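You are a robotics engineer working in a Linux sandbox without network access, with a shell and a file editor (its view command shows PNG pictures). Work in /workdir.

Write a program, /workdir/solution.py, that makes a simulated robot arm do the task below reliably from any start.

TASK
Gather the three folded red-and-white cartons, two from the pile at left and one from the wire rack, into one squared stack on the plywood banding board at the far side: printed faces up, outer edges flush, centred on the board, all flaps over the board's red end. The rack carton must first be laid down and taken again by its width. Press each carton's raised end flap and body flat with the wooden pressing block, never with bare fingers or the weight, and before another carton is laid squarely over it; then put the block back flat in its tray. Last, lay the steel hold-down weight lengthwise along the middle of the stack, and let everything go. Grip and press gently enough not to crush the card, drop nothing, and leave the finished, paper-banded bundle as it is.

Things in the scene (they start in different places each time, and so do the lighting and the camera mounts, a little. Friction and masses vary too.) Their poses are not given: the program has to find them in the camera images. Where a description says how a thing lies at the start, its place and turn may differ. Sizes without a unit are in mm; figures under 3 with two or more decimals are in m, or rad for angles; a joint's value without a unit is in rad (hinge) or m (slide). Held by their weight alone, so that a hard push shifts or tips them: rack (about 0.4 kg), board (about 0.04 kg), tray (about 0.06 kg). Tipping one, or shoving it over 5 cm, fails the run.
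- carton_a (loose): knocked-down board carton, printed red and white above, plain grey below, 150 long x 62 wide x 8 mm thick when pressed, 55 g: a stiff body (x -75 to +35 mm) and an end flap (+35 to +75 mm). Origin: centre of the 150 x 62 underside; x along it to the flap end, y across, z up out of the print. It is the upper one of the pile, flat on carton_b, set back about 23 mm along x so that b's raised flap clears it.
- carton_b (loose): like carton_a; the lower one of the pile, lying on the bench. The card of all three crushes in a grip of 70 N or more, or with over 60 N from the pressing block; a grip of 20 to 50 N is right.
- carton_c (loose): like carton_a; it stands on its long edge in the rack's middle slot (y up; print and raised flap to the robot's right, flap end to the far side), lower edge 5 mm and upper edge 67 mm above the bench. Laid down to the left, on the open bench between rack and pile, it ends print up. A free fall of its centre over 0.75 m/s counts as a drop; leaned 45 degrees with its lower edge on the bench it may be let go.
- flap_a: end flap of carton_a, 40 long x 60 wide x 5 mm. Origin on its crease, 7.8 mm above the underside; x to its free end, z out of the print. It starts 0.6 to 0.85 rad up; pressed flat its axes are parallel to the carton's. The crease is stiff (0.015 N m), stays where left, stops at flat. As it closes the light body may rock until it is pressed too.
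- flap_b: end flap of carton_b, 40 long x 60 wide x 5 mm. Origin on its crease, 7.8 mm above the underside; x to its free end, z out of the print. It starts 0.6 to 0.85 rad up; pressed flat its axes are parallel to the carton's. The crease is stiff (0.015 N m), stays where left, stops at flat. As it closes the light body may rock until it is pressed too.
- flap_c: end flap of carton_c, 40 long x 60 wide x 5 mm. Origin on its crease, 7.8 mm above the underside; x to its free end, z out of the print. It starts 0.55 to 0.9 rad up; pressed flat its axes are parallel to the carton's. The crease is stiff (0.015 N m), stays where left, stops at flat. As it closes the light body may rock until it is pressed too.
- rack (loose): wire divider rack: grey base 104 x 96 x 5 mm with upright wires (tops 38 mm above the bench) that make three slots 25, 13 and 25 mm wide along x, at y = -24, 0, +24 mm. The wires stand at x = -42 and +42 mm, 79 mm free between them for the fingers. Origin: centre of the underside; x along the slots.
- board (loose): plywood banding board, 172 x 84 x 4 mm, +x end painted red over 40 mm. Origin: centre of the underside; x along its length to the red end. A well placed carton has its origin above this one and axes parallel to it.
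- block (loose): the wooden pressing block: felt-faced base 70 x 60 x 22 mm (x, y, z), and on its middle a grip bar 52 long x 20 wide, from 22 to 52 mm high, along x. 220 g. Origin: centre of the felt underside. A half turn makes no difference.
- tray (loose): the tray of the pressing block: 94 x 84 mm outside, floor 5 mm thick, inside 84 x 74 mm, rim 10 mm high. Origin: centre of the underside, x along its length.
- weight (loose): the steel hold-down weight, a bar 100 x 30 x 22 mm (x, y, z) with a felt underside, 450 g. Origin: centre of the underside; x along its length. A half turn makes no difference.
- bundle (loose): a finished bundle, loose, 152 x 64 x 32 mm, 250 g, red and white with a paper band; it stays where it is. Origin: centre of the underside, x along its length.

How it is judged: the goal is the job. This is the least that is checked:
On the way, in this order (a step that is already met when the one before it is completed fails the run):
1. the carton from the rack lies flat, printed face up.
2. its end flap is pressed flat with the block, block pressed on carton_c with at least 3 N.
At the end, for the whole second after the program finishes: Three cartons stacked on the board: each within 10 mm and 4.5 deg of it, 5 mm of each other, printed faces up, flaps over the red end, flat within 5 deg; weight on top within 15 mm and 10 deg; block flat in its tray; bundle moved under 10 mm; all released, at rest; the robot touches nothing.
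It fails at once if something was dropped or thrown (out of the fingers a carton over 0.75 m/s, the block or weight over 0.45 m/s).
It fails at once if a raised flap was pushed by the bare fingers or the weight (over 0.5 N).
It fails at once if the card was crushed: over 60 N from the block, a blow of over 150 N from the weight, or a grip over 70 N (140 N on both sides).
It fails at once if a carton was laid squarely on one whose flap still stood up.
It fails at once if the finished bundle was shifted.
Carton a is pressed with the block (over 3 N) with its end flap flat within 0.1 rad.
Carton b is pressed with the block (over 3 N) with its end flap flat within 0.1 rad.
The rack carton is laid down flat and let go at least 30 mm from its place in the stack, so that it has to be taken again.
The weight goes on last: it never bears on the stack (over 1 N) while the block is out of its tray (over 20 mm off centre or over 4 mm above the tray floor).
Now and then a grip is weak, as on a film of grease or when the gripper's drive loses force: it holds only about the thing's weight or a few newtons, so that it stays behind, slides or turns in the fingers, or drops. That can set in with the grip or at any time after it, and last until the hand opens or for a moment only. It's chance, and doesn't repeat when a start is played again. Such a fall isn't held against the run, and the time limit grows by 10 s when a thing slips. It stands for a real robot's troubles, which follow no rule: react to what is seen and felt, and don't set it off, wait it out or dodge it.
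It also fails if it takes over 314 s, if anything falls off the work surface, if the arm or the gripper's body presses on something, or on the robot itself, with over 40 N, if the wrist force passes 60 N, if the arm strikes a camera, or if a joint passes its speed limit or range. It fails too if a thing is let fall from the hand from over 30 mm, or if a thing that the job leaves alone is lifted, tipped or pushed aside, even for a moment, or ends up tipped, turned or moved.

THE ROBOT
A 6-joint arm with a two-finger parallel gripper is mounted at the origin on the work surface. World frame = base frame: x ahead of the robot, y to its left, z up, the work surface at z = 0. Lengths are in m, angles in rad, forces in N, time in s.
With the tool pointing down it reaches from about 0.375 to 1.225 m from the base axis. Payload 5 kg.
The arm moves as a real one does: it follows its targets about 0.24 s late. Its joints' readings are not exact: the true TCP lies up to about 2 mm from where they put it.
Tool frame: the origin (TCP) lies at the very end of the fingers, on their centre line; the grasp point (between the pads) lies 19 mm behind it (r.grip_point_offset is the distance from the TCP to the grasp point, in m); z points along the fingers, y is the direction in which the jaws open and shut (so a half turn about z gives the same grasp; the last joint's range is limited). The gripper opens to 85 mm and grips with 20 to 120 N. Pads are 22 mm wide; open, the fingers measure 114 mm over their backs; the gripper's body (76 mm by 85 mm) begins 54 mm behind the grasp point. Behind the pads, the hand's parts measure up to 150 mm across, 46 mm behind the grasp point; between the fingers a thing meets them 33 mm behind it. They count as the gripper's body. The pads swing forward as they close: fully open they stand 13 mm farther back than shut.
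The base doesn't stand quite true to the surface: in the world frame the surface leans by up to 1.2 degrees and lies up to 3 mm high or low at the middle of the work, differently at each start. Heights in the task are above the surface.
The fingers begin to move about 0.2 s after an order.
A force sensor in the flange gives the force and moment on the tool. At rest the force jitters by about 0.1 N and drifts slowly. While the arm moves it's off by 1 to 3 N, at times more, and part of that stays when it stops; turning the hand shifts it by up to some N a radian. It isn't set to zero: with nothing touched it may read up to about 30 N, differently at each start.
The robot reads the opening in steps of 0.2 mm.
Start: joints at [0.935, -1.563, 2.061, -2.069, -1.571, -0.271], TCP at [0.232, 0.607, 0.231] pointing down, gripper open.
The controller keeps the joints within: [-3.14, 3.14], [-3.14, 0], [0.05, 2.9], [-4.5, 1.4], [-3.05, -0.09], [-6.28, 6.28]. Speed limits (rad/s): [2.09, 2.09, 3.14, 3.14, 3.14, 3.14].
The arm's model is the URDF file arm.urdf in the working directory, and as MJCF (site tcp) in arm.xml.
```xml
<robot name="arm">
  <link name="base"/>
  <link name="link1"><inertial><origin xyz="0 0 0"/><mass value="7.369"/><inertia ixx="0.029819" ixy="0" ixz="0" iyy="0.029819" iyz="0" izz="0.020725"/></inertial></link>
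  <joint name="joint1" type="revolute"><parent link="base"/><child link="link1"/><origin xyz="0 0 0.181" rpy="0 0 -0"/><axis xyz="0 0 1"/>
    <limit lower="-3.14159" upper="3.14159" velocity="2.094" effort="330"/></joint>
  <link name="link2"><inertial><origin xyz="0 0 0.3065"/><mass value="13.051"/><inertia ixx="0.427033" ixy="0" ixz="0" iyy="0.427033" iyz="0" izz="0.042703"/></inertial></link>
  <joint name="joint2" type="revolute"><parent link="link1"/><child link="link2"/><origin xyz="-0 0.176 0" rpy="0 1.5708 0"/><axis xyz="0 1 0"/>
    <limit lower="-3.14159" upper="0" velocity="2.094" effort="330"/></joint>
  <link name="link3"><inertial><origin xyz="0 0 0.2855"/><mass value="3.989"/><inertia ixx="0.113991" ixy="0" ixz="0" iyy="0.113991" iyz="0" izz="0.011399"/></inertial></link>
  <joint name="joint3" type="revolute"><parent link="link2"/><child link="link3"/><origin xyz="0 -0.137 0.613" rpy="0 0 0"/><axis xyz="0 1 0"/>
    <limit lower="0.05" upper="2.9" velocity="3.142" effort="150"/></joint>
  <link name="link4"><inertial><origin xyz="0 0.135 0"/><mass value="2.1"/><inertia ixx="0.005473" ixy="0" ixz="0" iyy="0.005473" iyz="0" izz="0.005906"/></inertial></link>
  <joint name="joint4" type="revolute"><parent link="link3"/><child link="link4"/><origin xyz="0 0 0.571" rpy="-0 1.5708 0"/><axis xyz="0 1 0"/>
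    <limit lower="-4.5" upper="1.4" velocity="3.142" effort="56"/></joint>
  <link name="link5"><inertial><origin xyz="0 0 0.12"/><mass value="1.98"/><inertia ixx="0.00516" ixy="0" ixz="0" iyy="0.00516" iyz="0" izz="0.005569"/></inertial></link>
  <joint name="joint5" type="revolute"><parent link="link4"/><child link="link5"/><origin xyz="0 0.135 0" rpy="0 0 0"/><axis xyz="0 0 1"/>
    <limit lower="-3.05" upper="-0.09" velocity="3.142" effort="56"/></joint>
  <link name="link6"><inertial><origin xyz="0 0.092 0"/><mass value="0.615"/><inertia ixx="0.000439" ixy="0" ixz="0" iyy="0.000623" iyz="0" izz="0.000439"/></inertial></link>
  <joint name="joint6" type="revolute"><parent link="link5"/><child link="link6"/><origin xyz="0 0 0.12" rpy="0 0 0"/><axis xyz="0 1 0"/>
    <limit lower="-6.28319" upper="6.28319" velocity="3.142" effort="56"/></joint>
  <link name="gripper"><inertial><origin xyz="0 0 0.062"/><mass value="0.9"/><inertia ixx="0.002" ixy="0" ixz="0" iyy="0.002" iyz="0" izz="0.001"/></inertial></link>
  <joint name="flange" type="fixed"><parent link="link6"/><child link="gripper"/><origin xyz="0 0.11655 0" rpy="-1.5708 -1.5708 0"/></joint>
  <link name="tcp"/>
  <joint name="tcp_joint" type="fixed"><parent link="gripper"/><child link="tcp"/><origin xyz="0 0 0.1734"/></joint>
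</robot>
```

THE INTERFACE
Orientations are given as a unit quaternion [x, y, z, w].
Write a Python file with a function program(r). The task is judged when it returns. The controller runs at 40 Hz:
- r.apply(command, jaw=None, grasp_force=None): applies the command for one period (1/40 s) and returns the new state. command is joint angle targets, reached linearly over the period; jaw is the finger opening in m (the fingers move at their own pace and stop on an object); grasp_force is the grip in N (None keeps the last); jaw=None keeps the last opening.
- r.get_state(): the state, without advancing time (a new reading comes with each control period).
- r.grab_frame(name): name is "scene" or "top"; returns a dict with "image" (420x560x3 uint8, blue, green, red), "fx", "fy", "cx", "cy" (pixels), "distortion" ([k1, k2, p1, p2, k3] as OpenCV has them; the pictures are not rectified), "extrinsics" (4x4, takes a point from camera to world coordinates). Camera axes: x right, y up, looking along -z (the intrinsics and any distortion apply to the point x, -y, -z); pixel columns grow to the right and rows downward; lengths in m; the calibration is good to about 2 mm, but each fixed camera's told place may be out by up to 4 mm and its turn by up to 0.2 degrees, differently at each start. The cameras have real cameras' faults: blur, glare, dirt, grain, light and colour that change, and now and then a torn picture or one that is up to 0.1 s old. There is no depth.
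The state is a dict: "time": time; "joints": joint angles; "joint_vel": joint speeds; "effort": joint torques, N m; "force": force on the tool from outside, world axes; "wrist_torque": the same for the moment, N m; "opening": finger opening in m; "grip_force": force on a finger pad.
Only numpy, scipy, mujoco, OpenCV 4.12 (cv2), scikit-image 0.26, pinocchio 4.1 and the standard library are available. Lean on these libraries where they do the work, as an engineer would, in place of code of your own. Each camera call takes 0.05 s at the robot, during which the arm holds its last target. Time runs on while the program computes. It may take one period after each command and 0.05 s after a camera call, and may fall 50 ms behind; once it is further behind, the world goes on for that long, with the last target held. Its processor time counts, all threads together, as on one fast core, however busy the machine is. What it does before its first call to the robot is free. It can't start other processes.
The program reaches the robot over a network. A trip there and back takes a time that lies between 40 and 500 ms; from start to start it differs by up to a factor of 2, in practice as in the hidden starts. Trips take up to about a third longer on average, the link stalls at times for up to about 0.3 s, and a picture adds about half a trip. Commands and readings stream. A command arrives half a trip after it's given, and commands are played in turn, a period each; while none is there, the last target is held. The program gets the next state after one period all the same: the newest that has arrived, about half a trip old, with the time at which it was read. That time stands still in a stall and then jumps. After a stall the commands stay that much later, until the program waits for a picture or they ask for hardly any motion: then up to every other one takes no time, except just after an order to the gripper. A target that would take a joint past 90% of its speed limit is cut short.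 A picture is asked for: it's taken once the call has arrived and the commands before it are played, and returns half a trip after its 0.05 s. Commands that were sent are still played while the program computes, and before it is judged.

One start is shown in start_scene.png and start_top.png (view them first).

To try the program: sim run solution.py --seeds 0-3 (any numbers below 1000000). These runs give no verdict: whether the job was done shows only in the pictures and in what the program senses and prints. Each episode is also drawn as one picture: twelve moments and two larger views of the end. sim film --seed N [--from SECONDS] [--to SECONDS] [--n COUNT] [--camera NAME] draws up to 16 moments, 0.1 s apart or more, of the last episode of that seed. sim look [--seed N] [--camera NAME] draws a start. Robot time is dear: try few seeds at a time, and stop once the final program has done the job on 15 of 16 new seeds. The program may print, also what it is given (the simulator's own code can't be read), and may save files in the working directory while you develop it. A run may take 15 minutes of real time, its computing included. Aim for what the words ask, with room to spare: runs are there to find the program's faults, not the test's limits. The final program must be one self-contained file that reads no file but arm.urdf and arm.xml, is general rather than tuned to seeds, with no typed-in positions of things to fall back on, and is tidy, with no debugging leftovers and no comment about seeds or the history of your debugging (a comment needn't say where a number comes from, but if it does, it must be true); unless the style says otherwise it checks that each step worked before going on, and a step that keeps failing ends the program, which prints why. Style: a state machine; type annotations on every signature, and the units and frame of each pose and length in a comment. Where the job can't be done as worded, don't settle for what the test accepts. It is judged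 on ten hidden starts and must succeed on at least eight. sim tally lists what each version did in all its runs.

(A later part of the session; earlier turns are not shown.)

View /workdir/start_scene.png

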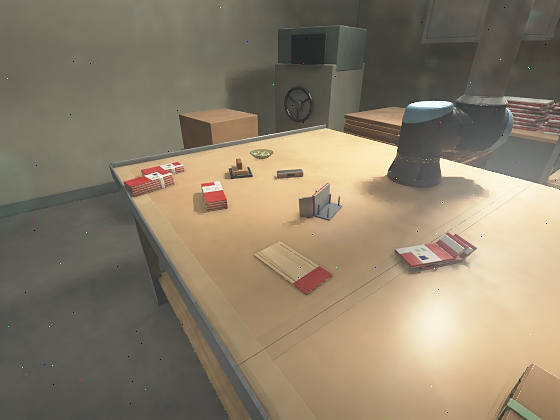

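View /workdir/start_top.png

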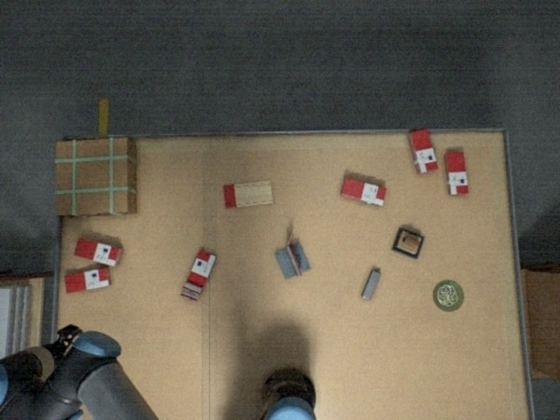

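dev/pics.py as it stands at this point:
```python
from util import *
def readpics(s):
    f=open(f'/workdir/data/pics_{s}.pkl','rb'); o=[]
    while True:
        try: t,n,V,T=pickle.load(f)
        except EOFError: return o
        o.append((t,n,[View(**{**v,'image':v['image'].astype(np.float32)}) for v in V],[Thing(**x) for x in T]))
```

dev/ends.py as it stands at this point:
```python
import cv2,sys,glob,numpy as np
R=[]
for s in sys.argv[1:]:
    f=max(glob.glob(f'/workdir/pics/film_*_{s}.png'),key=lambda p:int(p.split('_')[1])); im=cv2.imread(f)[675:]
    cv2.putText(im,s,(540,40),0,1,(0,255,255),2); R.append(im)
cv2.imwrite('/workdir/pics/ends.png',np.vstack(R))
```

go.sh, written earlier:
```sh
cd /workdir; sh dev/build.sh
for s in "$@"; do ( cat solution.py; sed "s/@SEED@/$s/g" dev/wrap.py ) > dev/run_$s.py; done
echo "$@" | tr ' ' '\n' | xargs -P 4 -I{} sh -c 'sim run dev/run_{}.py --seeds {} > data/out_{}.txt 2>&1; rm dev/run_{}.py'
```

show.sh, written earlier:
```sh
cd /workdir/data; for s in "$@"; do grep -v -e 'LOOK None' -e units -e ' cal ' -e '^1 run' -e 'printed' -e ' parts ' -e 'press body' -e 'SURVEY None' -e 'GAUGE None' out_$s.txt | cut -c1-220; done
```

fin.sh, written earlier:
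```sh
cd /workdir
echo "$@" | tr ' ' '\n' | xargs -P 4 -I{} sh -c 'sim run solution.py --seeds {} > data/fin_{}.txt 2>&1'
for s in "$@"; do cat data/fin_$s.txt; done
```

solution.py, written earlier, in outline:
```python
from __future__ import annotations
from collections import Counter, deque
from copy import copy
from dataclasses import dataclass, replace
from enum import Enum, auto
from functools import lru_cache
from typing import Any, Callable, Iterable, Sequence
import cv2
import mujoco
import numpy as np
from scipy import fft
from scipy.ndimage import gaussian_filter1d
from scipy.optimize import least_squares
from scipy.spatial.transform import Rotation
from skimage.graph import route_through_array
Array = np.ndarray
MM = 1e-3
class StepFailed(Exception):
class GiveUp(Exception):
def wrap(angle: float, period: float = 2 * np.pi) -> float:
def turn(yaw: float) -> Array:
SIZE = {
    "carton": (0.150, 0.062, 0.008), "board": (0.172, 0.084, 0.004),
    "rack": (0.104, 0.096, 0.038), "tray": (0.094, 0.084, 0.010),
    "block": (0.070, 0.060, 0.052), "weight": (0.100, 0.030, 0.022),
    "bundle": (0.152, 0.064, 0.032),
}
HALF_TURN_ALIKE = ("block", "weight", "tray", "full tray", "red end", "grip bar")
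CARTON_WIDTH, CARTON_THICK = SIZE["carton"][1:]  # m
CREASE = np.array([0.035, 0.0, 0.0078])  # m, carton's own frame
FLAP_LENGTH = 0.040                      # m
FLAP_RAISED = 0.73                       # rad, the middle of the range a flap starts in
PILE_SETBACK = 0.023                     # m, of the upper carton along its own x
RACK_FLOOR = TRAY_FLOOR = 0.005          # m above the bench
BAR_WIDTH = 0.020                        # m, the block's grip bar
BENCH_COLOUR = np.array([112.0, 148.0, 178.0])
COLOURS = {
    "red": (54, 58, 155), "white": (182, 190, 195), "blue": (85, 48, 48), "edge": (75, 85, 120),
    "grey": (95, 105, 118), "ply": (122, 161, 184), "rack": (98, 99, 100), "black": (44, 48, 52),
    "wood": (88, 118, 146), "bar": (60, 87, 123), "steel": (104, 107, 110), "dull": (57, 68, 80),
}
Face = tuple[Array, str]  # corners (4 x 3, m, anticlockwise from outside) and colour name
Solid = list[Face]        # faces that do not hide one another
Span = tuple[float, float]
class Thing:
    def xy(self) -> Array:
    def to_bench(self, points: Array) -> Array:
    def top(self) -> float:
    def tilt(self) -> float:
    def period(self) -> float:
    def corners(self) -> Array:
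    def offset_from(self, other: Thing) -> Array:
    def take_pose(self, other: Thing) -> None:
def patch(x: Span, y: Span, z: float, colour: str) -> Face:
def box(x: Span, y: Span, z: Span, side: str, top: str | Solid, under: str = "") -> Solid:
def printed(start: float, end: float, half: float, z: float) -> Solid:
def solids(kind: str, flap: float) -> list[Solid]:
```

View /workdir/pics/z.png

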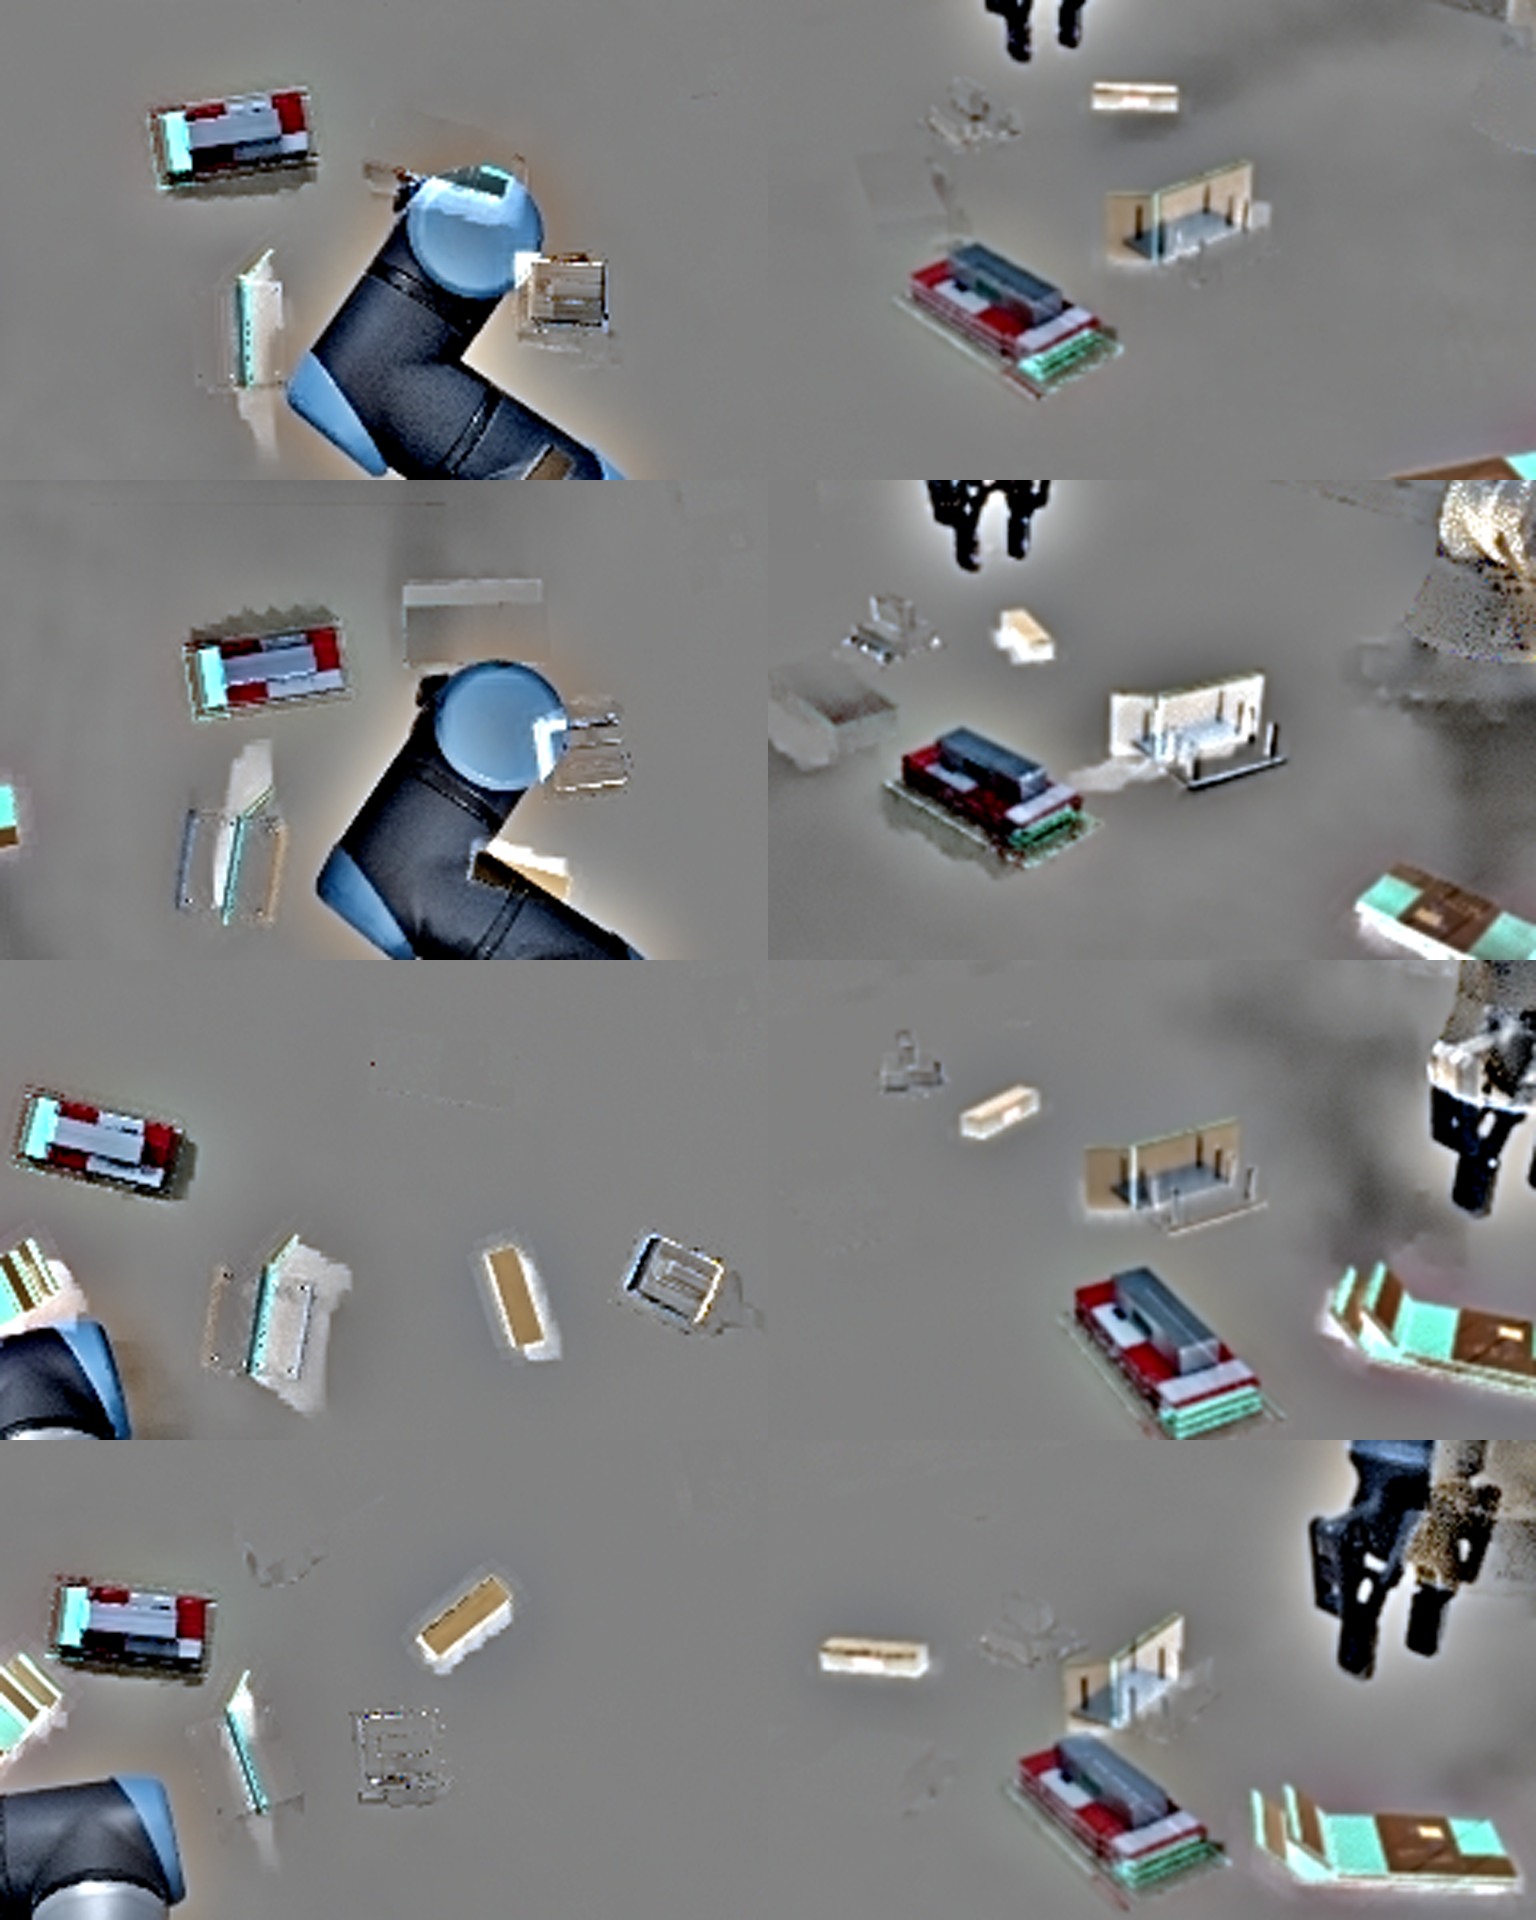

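```bash
cd /workdir/dev; echo "bool(self.things)" > short; sh go.sh 113 114; sh show.sh 113 114; rm short; cat > t14.py <<'E'
from pics import *
ims=[]
for s in (113,114):
    P=readpics(s); V,T=P[0][2],P[0][3]; rack,c=T[4],T[5]
    ims.append(np.hstack([crop(v,[c,rack],35,10,True) for v in V]))
    for d in (-.008,-.004,0,.004,.008):
      for W in (V,V[:1],V[1:]):
        u=Thing('full rack',*rack.to_bench([0,d,0]),rack.yaw,flap=.73); sc=fit(W,{u:PLANAR},[T[0]],(.6,)); print(s,d,len(W),np.round(u.offset_from(rack)*1e3,1),round(np.degrees(u.yaw-rack.yaw),1),round(sc,2),end=' | ')
      print()
cv2.imwrite('/workdir/pics/z.png',np.vstack(ims))
E
python t14.py
```

View /workdir/pics/z.png

```text
seed 113: ran (33.76 s, 2.22 s of it while the program computed)
  peaks (forces smoothed over 0.04 s; joint_speed as a share of its limit): {'wrist_N': 31.84, 'joint_speed': 0.41}
    14.3   touch 18.49
    21.9   touch 13.52
    30.5   touch 13.16
    31.7 LAY_DOWN carton(497.7 20.6 36.0 y-7.6 p0.0 r90.0 f0.73)
    Stopped: short test
seed 113 drawn, picture: /workdir/pics/film_112_113.png
seed 114: ran (29.07 s, 2.04 s of it while the program computed)
  peaks (forces smoothed over 0.04 s; joint_speed as a share of its limit): {'wrist_N': 28.54, 'joint_speed': 0.45}
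    13.1   touch 15.82
    18.4   touch 11.63
    26.0   touch 12.41
    27.2 LAY_DOWN carton(499.9 -35.9 36.0 y-8.4 p0.0 r90.0 f0.73)
    Stopped: short test
seed 114 drawn, picture: /workdir/pics/film_113_114.png
113 -0.008 2 [-1.6 -2.6] -0.5 0.76 | 113 -0.008 1 [ 0.  -6.6] 1.5 0.9 | 113 -0.008 1 [-1.8 -2.8] -0.8 0.64 | 
113 -0.004 2 [-0.4 -0.5] -0.1 0.75 | 113 -0.004 1 [0.1 0.4] 0.1 0.84 | 113 -0.004 1 [-1.5 -2.3] -0.6 0.63 | 
113 0 2 [0.1 0.2] 0.1 0.75 | 113 0 1 [1.2 1.4] -0.6 0.83 | 113 0 1 [-1.2 -1.8] -0.4 0.64 | 
113 0.004 2 [0.5 0.7] 0.3 0.75 | 113 0.004 1 [2.1 1.5] -0.7 0.84 | 113 0.004 1 [-1.1 -1.5] -0.3 0.64 | 
113 0.008 2 [0.5 0.7] 0.3 0.75 | 113 0.008 1 [2.4 1.4] -0.7 0.85 | 113 0.008 1 [-0.7 -1. ] -0.1 0.64 | 
114 -0.008 2 [-0.4 -1.2] 0.2 0.9 | 114 -0.008 1 [ 0.6 -1.5] 0.0 0.91 | 114 -0.008 1 [-0.6 -1.7] 0.5 0.88 | 
114 -0.004 2 [-0.2 -0.6] 0.1 0.91 | 114 -0.004 1 [ 0.6 -1. ] 0.0 0.92 | 114 -0.004 1 [-0.3 -0.5] -0.0 0.9 | 
114 0 2 [-0.1 -0.1] -0.0 0.91 | 114 0 1 [ 0.6 -0.6] -0.0 0.92 | 114 0 1 [-0.   0.5] -0.3 0.9 | 
114 0.004 2 [0.2 0.6] -0.2 0.92 | 114 0.004 1 [-0.4  4. ] -0.6 0.92 | 114 0.004 1 [0.2 1. ] -0.5 0.91 | 
114 0.008 2 [0.6 2.2] -0.6 0.92 | 114 0.008 1 [-0.4  6.5] -0.5 0.9 | 114 0.008 1 [0.3 1.4] -0.6 0.91 |
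```

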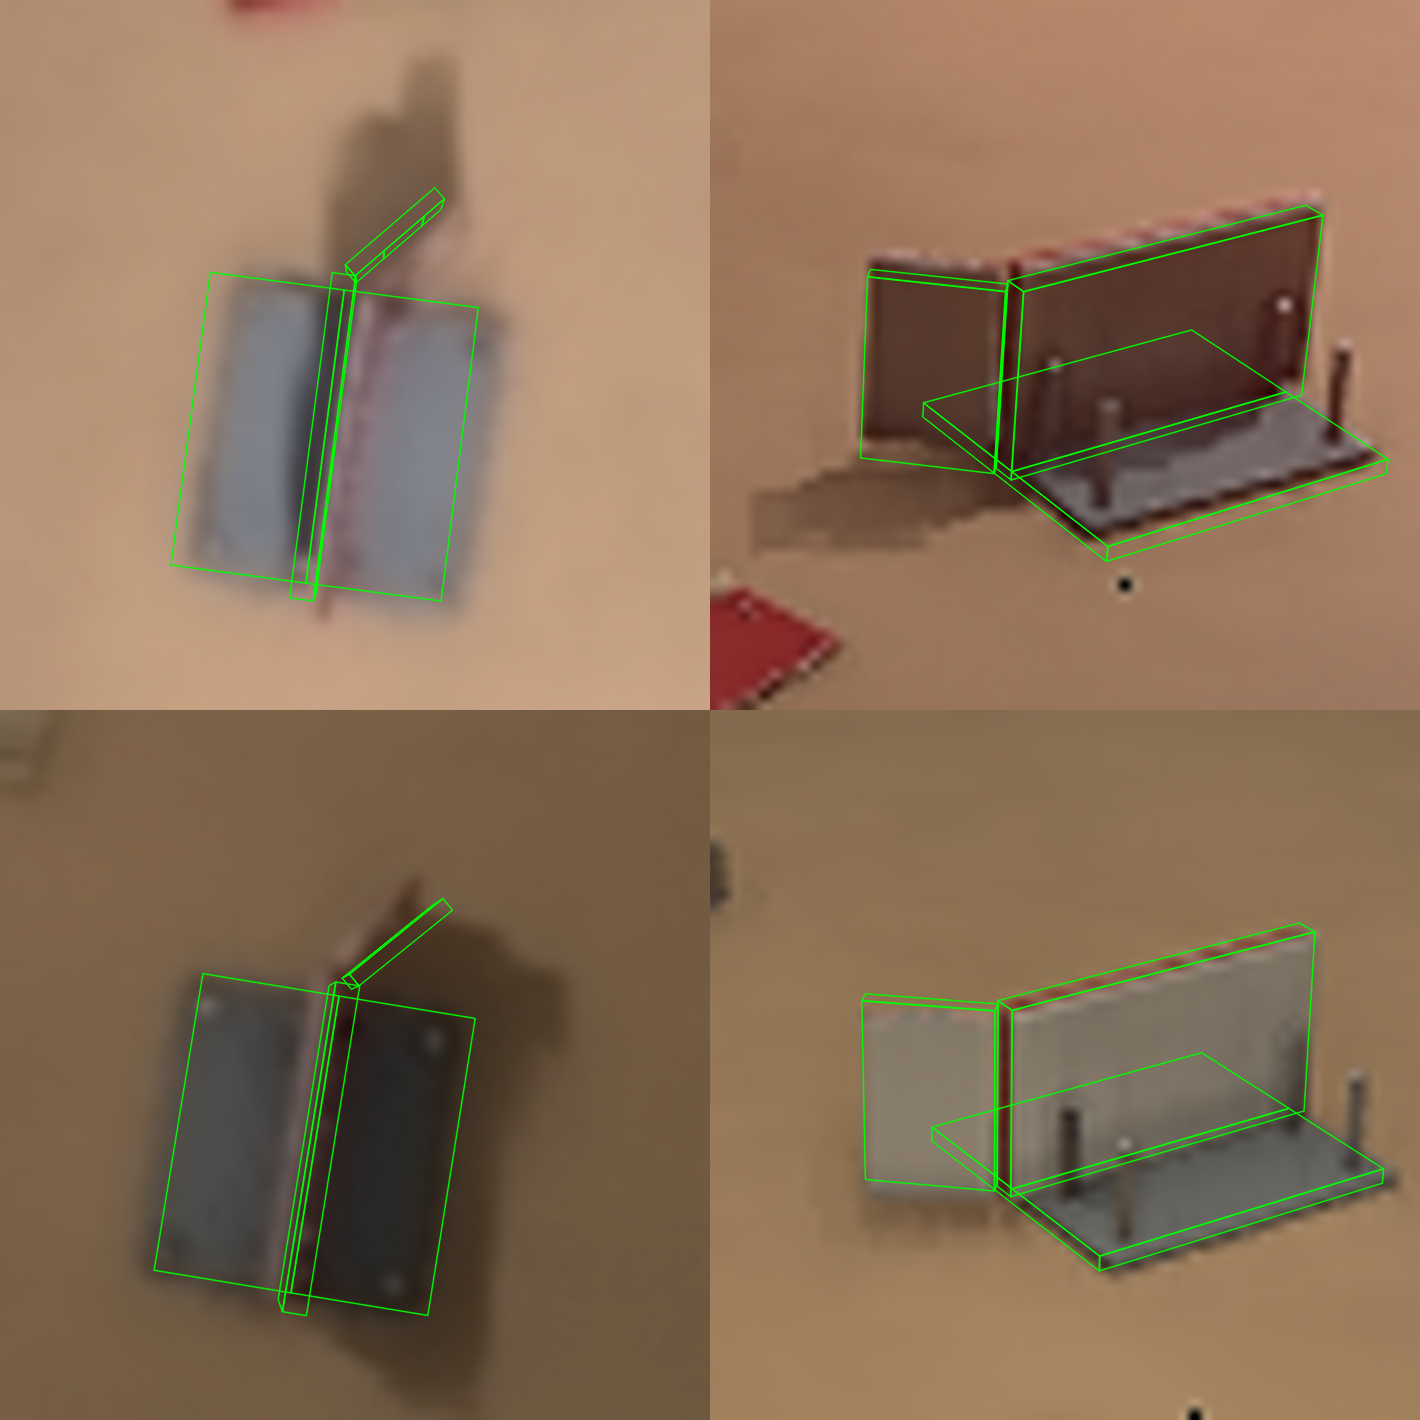

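```bash
cd /workdir/dev; cat > t15.py <<'E'
from pics import *
import solution
ims=[]
D=np.arange(-12,12.1,1.5)*1e-3
f0=solution.features
for s in [113,114,103,107]+list(range(0,24)):
    try: P=readpics(s)
    except Exception: continue
    V,T=P[0][2],P[0][3]; rack,c=T[4],T[5]
    R=[Thing('full rack',*rack.to_bench([0,d,0]),rack.yaw,flap=.73) for d in D]
    o=[]
    for f in (f0,lambda c:f0(c)[...,:2]):
        solution.features=f
        W=[Window(v,R,[T[0]],.6) for v in V]
        L=np.array([[w.only(r).likeness() for r in R] for w in W])
        o.append([round(D[l.argmax()]*1e3,1) for l in (L[0],L[1],L.sum(0))])
    solution.features=f0
    print(s,np.array(o).tolist())
    ims.append(crop(V[0],[c,rack],25,5,True))
ims+= [ims[0]*0]*(-len(ims)%7)
cv2.imwrite('/workdir/pics/z.png',np.vstack([np.hstack(ims[i:i+7]) for i in range(0,len(ims),7)]))
E
python t15.py
```

View /workdir/pics/z.png

```text
113 [[-9.0, 0.0, -6.0], [-9.0, 9.0, -6.0]]
114 [[1.5, 3.0, 3.0], [3.0, 3.0, 3.0]]
103 [[-6.0, -1.5, -3.0], [-6.0, -1.5, -4.5]]
107 [[-4.5, -1.5, -3.0], [-4.5, -3.0, -3.0]]
0 [[0.0, 0.0, 0.0], [0.0, 0.0, 0.0]]
1 [[-3.0, 0.0, -3.0], [-3.0, -1.5, -3.0]]
2 [[-4.5, 0.0, -1.5], [-3.0, 0.0, -1.5]]
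3 [[0.0, 1.5, 0.0], [1.5, 1.5, 1.5]]
4 [[0.0, 1.5, 0.0], [0.0, 0.0, 0.0]]
5 [[-3.0, 0.0, -1.5], [-3.0, 0.0, -1.5]]
6 [[-3.0, -1.5, -1.5], [-3.0, -1.5, -3.0]]
7 [[-3.0, -1.5, -3.0], [-3.0, -3.0, -3.0]]
8 [[-3.0, 4.5, -1.5], [-3.0, 12.0, -1.5]]
9 [[-3.0, 1.5, -1.5], [-3.0, 0.0, -1.5]]
10 [[-3.0, 0.0, -1.5], [-3.0, -1.5, -1.5]]
11 [[-4.5, 1.5, -3.0], [-4.5, 0.0, -3.0]]
12 [[-3.0, -1.5, -3.0], [-3.0, -3.0, -3.0]]
13 [[0.0, 1.5, 0.0], [0.0, 1.5, 1.5]]
14 [[-1.5, -1.5, -1.5], [-1.5, -1.5, -1.5]]
15 [[-1.5, -1.5, -1.5], [-1.5, -1.5, -1.5]]
16 [[-3.0, 1.5, -1.5], [-4.5, -1.5, -3.0]]
17 [[0.0, 0.0, 0.0], [-1.5, 0.0, 0.0]]
18 [[-3.0, -1.5, -1.5], [-4.5, -1.5, -3.0]]
19 [[-3.0, -1.5, -1.5], [-3.0, -3.0, -3.0]]
20 [[-4.5, 0.0, -3.0], [-4.5, 12.0, -4.5]]
21 [[-4.5, -1.5, -3.0], [-4.5, -1.5, -3.0]]
22 [[-3.0, -1.5, -3.0], [-3.0, -1.5, -3.0]]
23 [[-3.0, -1.5, -3.0], [-3.0, -3.0, -3.0]]
```

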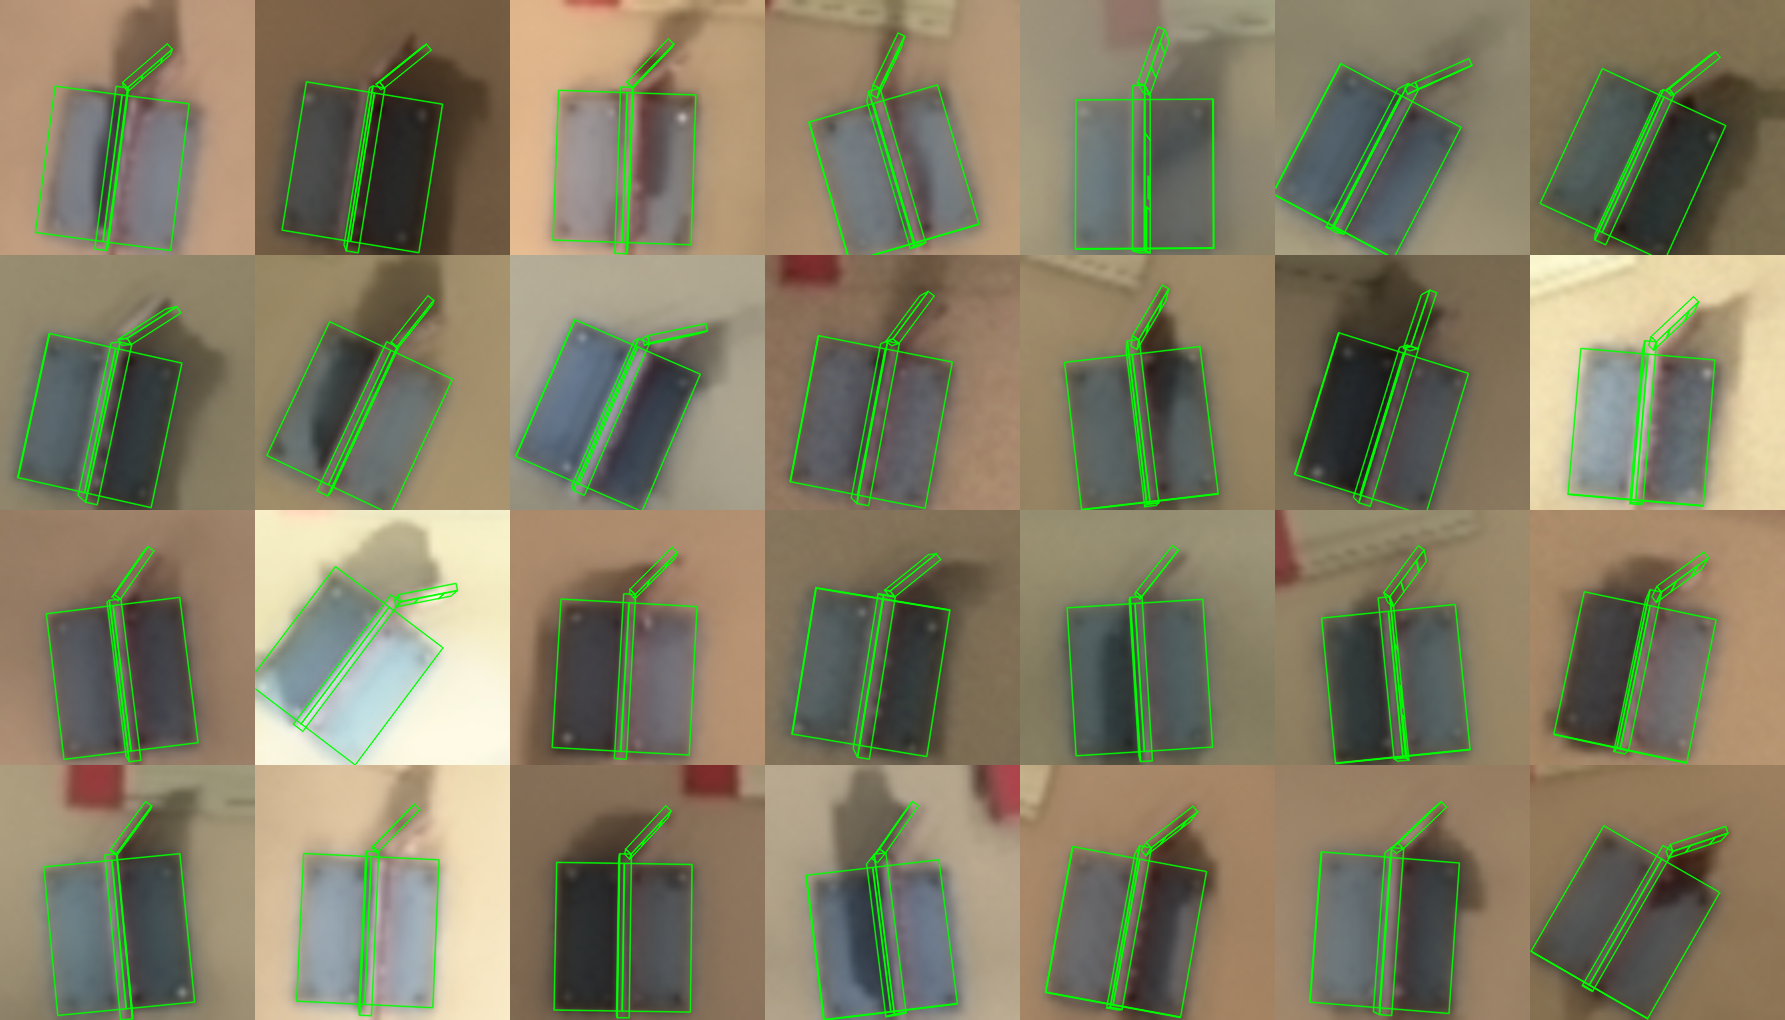

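```bash
cd /workdir; md5sum solution.py; sh dev/fin.sh 116 117 118 119 | grep -v -e '^1 run' -e printed -e drawn; sim tally | grep stands; python dev/ends.py 116 117 118 119
```

View /workdir/pics/ends.png

```text
577bd24c9d1318087557e51b43281443  solution.py
seed 116: ran (211.12 s, 3.53 s of it while the program computed)
  peaks (forces smoothed over 0.04 s; joint_speed as a share of its limit): {'wrist_N': 30.73, 'joint_speed': 0.72}
    Done: the cartons were seen within 1.3 mm of the board's middle and 1.4 mm of each other, the weight within 3.6 mm of the middle.
seed 117: ran (276.22 s, 4.22 s of it while the program computed)
  peaks (forces smoothed over 0.04 s; joint_speed as a share of its limit): {'wrist_N': 30.67, 'joint_speed': 0.69}
    STACK at 55 s: the grip went weak
    LET_GO at 55 s: the thing slipped out of the fingers
    PRESS at 136 s: the block did not bear on the flap
    Done: the cartons were seen within 2.1 mm of the board's middle and 1.7 mm of each other, the weight within 1.5 mm of the middle.
seed 118: ran (202.96 s, 2.98 s of it while the program computed)
  peaks (forces smoothed over 0.04 s; joint_speed as a share of its limit): {'wrist_N': 32.85, 'joint_speed': 0.63}
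    PRESS at 77 s: the grip went weak
    LET_GO at 77 s: the thing slipped out of the fingers
    Done: the cartons were seen within 1.2 mm of the board's middle and 1.4 mm of each other, the weight within 0.8 mm of the middle.
seed 119: ran (217.16 s, 2.92 s of it while the program computed)
  peaks (forces smoothed over 0.04 s; joint_speed as a share of its limit): {'wrist_N': 29.38, 'joint_speed': 0.74}
    STACK at 162 s: the grip went weak
    LET_GO at 162 s: the thing slipped out of the fingers
    Done: the cartons were seen within 1.4 mm of the board's middle and 1.3 mm of each other, the weight within 3.7 mm of the middle.
version 55, solution.py as it stands: 12 runs, on seeds 108-119; peak wrist force 35 N, highest fall 6 mm, largest shift of a thing to be left alone 6 mm
```

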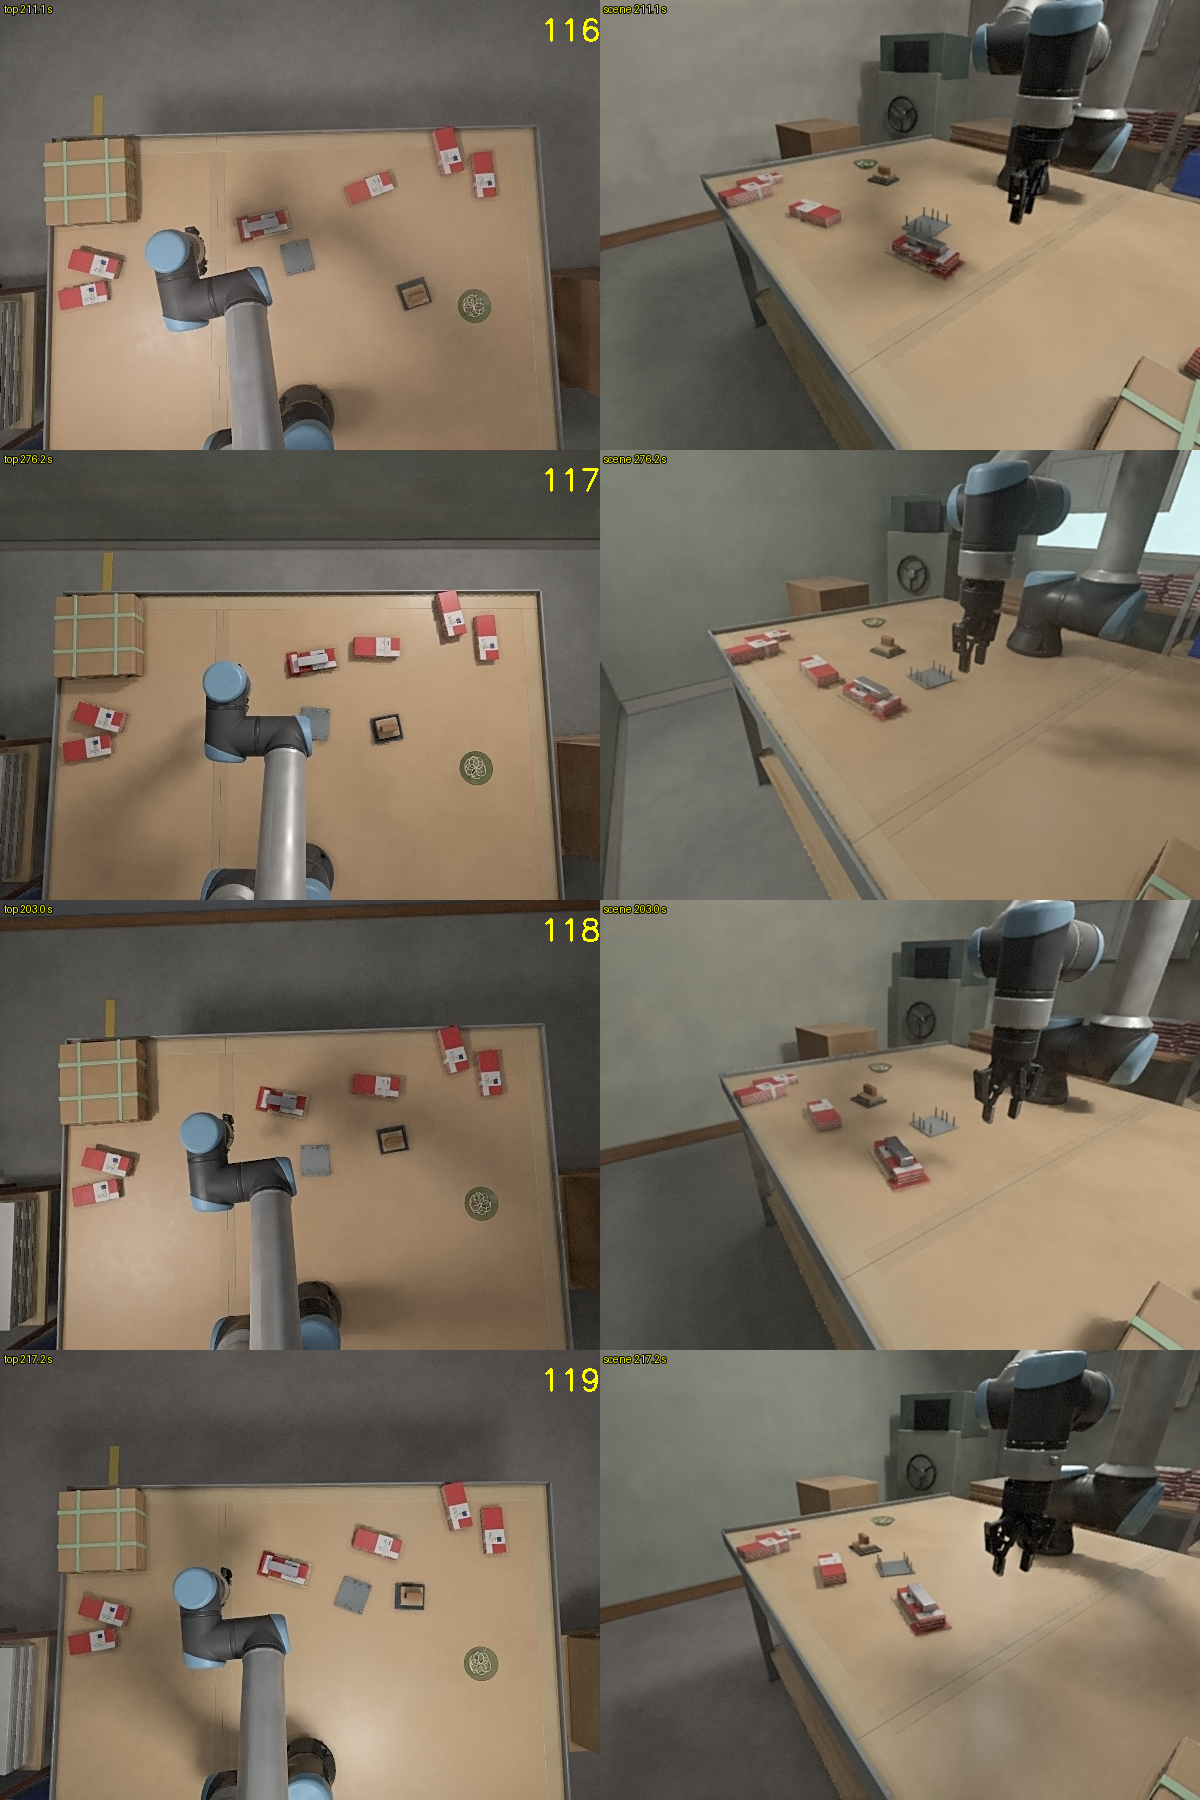

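```bash
cd /workdir; sh dev/fin.sh 120 121 122 123 | grep -v -e '^1 run' -e printed -e drawn; sim tally | grep stands; python dev/ends.py 120 121 122 123; cp $(sim film --seed 117 --from 116 --to 176 --n 12 --camera scene | awk '{print $NF}') pics/z.png
```

View /workdir/pics/ends.png

View /workdir/pics/z.png

```text
seed 120: ran (224.91 s, 2.88 s of it while the program computed)
  peaks (forces smoothed over 0.04 s; joint_speed as a share of its limit): {'wrist_N': 33.88, 'joint_speed': 0.7}
    Done: the cartons were seen within 0.9 mm of the board's middle and 0.9 mm of each other, the weight within 3.3 mm of the middle.
seed 121: ran (222.52 s, 3.03 s of it while the program computed)
  peaks (forces smoothed over 0.04 s; joint_speed as a share of its limit): {'wrist_N': 32.11, 'joint_speed': 0.71}
    STACK at 59 s: the grip went weak
    LET_GO at 60 s: the thing slipped out of the fingers
    WEIGH_DOWN at 198 s: the thing slipped out of the fingers
    Done: the cartons were seen within 2.8 mm of the board's middle and 1.6 mm of each other, the weight within 2.8 mm of the middle.
seed 122: ran (191.28 s, 3.23 s of it while the program computed)
  peaks (forces smoothed over 0.04 s; joint_speed as a share of its limit): {'wrist_N': 30.15, 'joint_speed': 0.73}
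    STACK at 52 s: the grip went weak
    LET_GO at 53 s: the thing slipped out of the fingers
    Done: the cartons were seen within 1.4 mm of the board's middle and 1.6 mm of each other, the weight within 1.8 mm of the middle.
seed 123: ran (284.51 s, 6.62 s of it while the program computed)
  peaks (forces smoothed over 0.04 s; joint_speed as a share of its limit): {'wrist_N': 32.18, 'joint_speed': 0.77}
    LAY_DOWN at 40 s: the grip went weak
    STACK at 77 s: the grip went weak
    STACK at 233 s: the carton was not felt to come to rest
    Done: the cartons were seen within 0.6 mm of the board's middle and 0.7 mm of each other, the weight within 1.3 mm of the middle.
version 55, solution.py as it stands: 16 runs, on seeds 108-123; peak wrist force 35 N, highest fall 6 mm, largest shift of a thing to be left alone 6 mm
```

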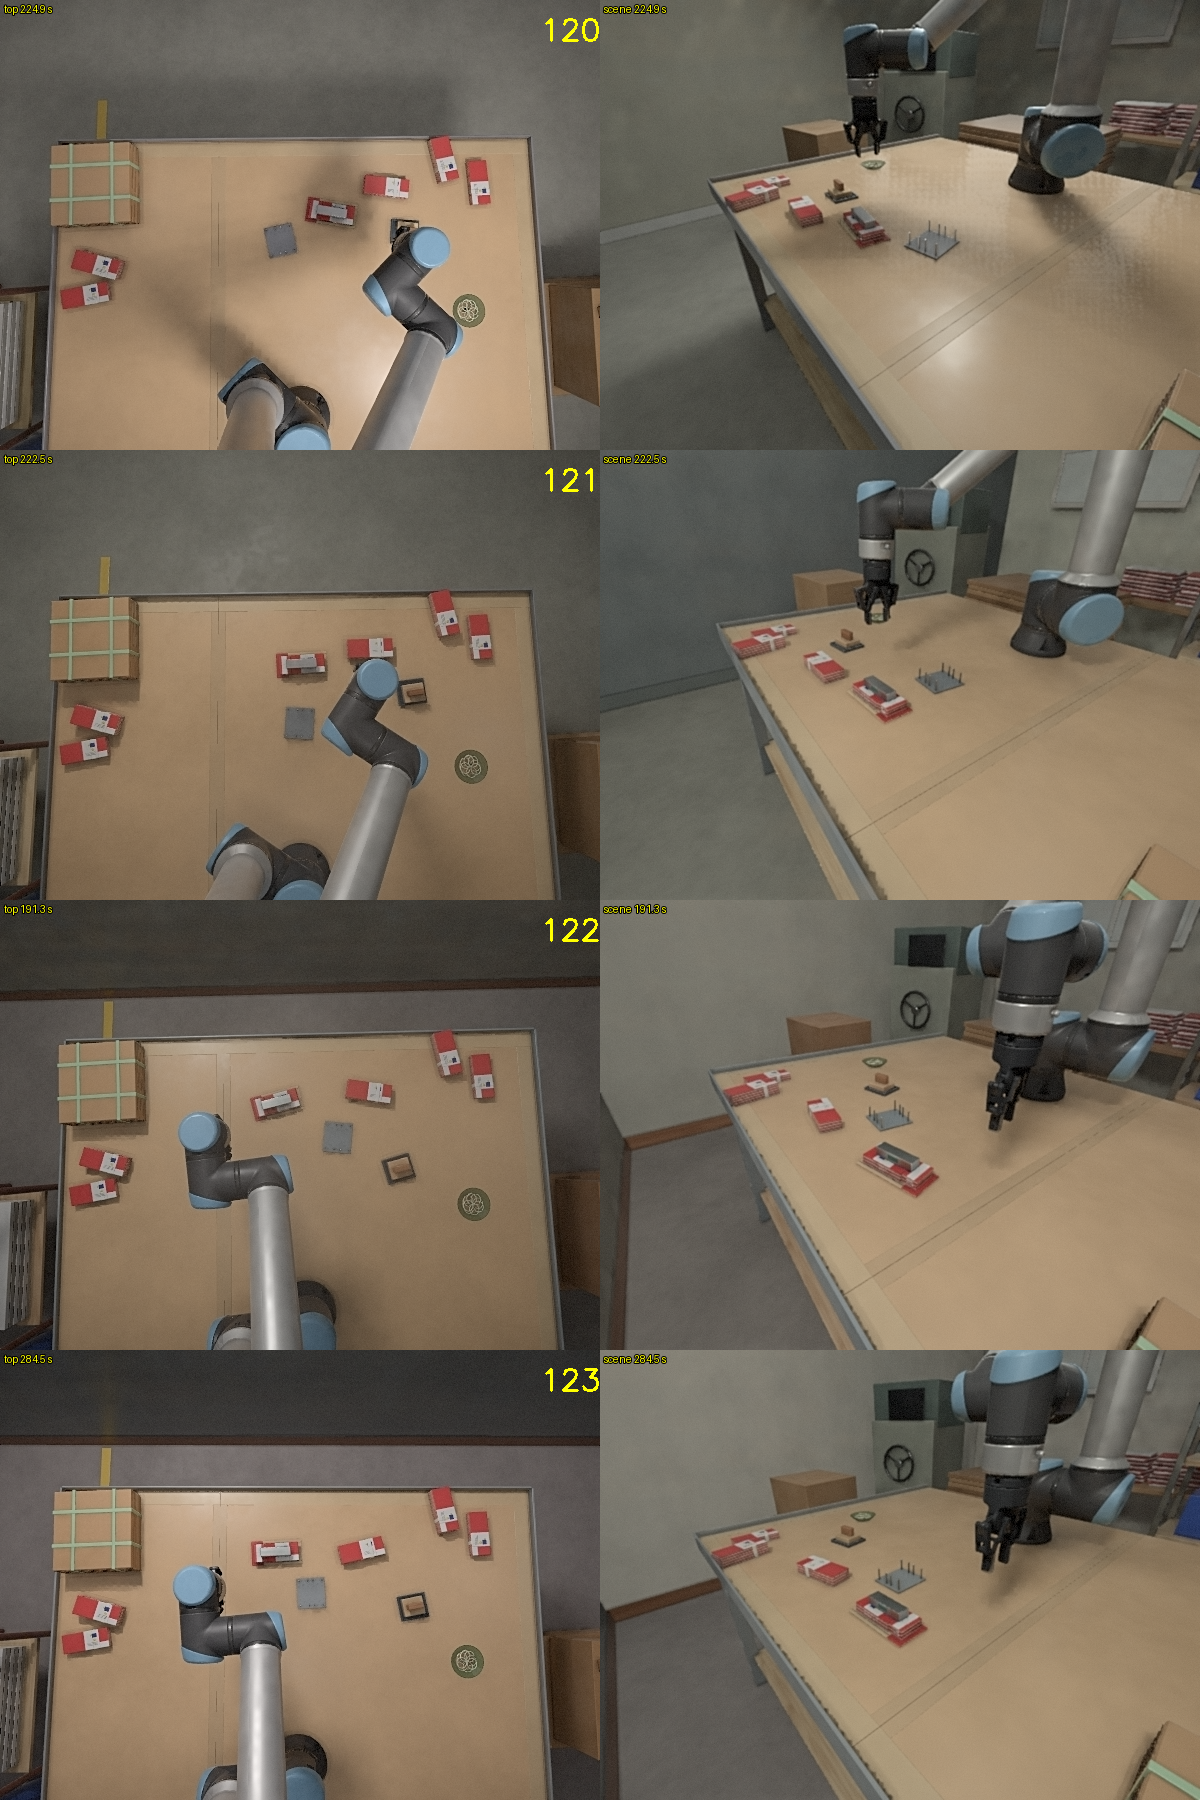

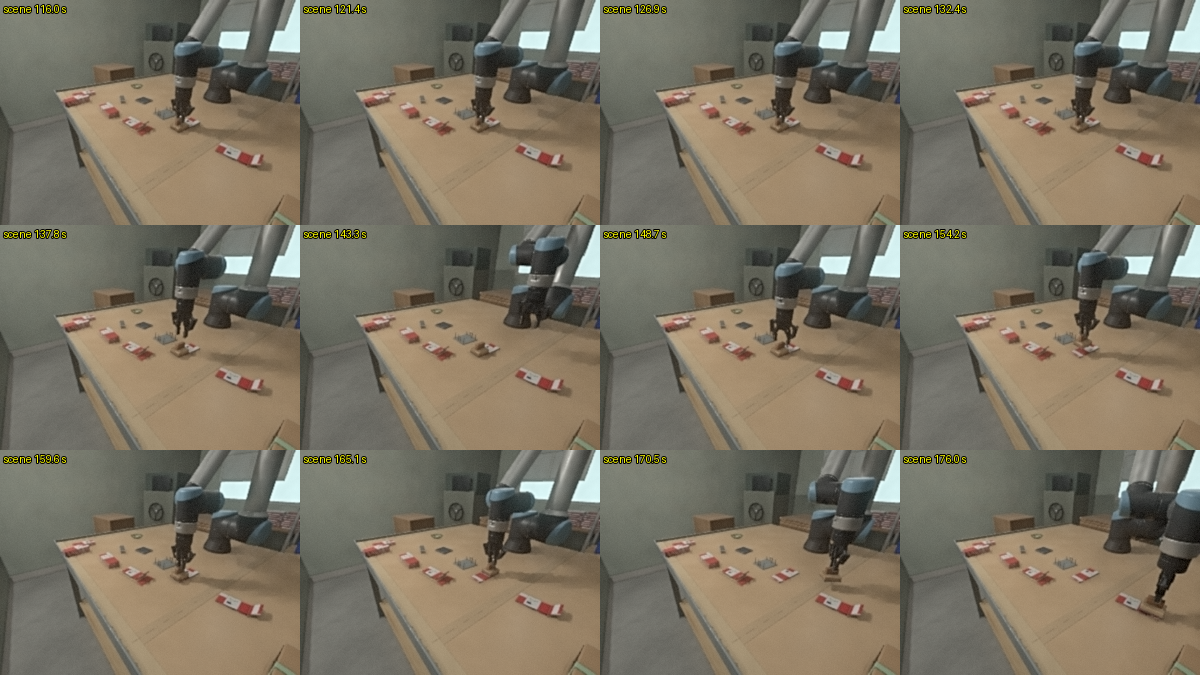

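```bash
cd /workdir; md5sum solution.py; wc -l solution.py; python -m pyflakes solution.py; grep -n -i -E 'seed|debug|DBG|TODO|open\(|pickle|\.xml|\.urdf' solution.py; sim tally | grep stands
```

```text
577bd24c9d1318087557e51b43281443  solution.py
1562 solution.py
730:        self.model = mujoco.MjModel.from_xml_path("arm.xml")
version 55, solution.py as it stands: 16 runs, on seeds 108-123; peak wrist force 35 N, highest fall 6 mm, largest shift of a thing to be left alone 6 mm
```

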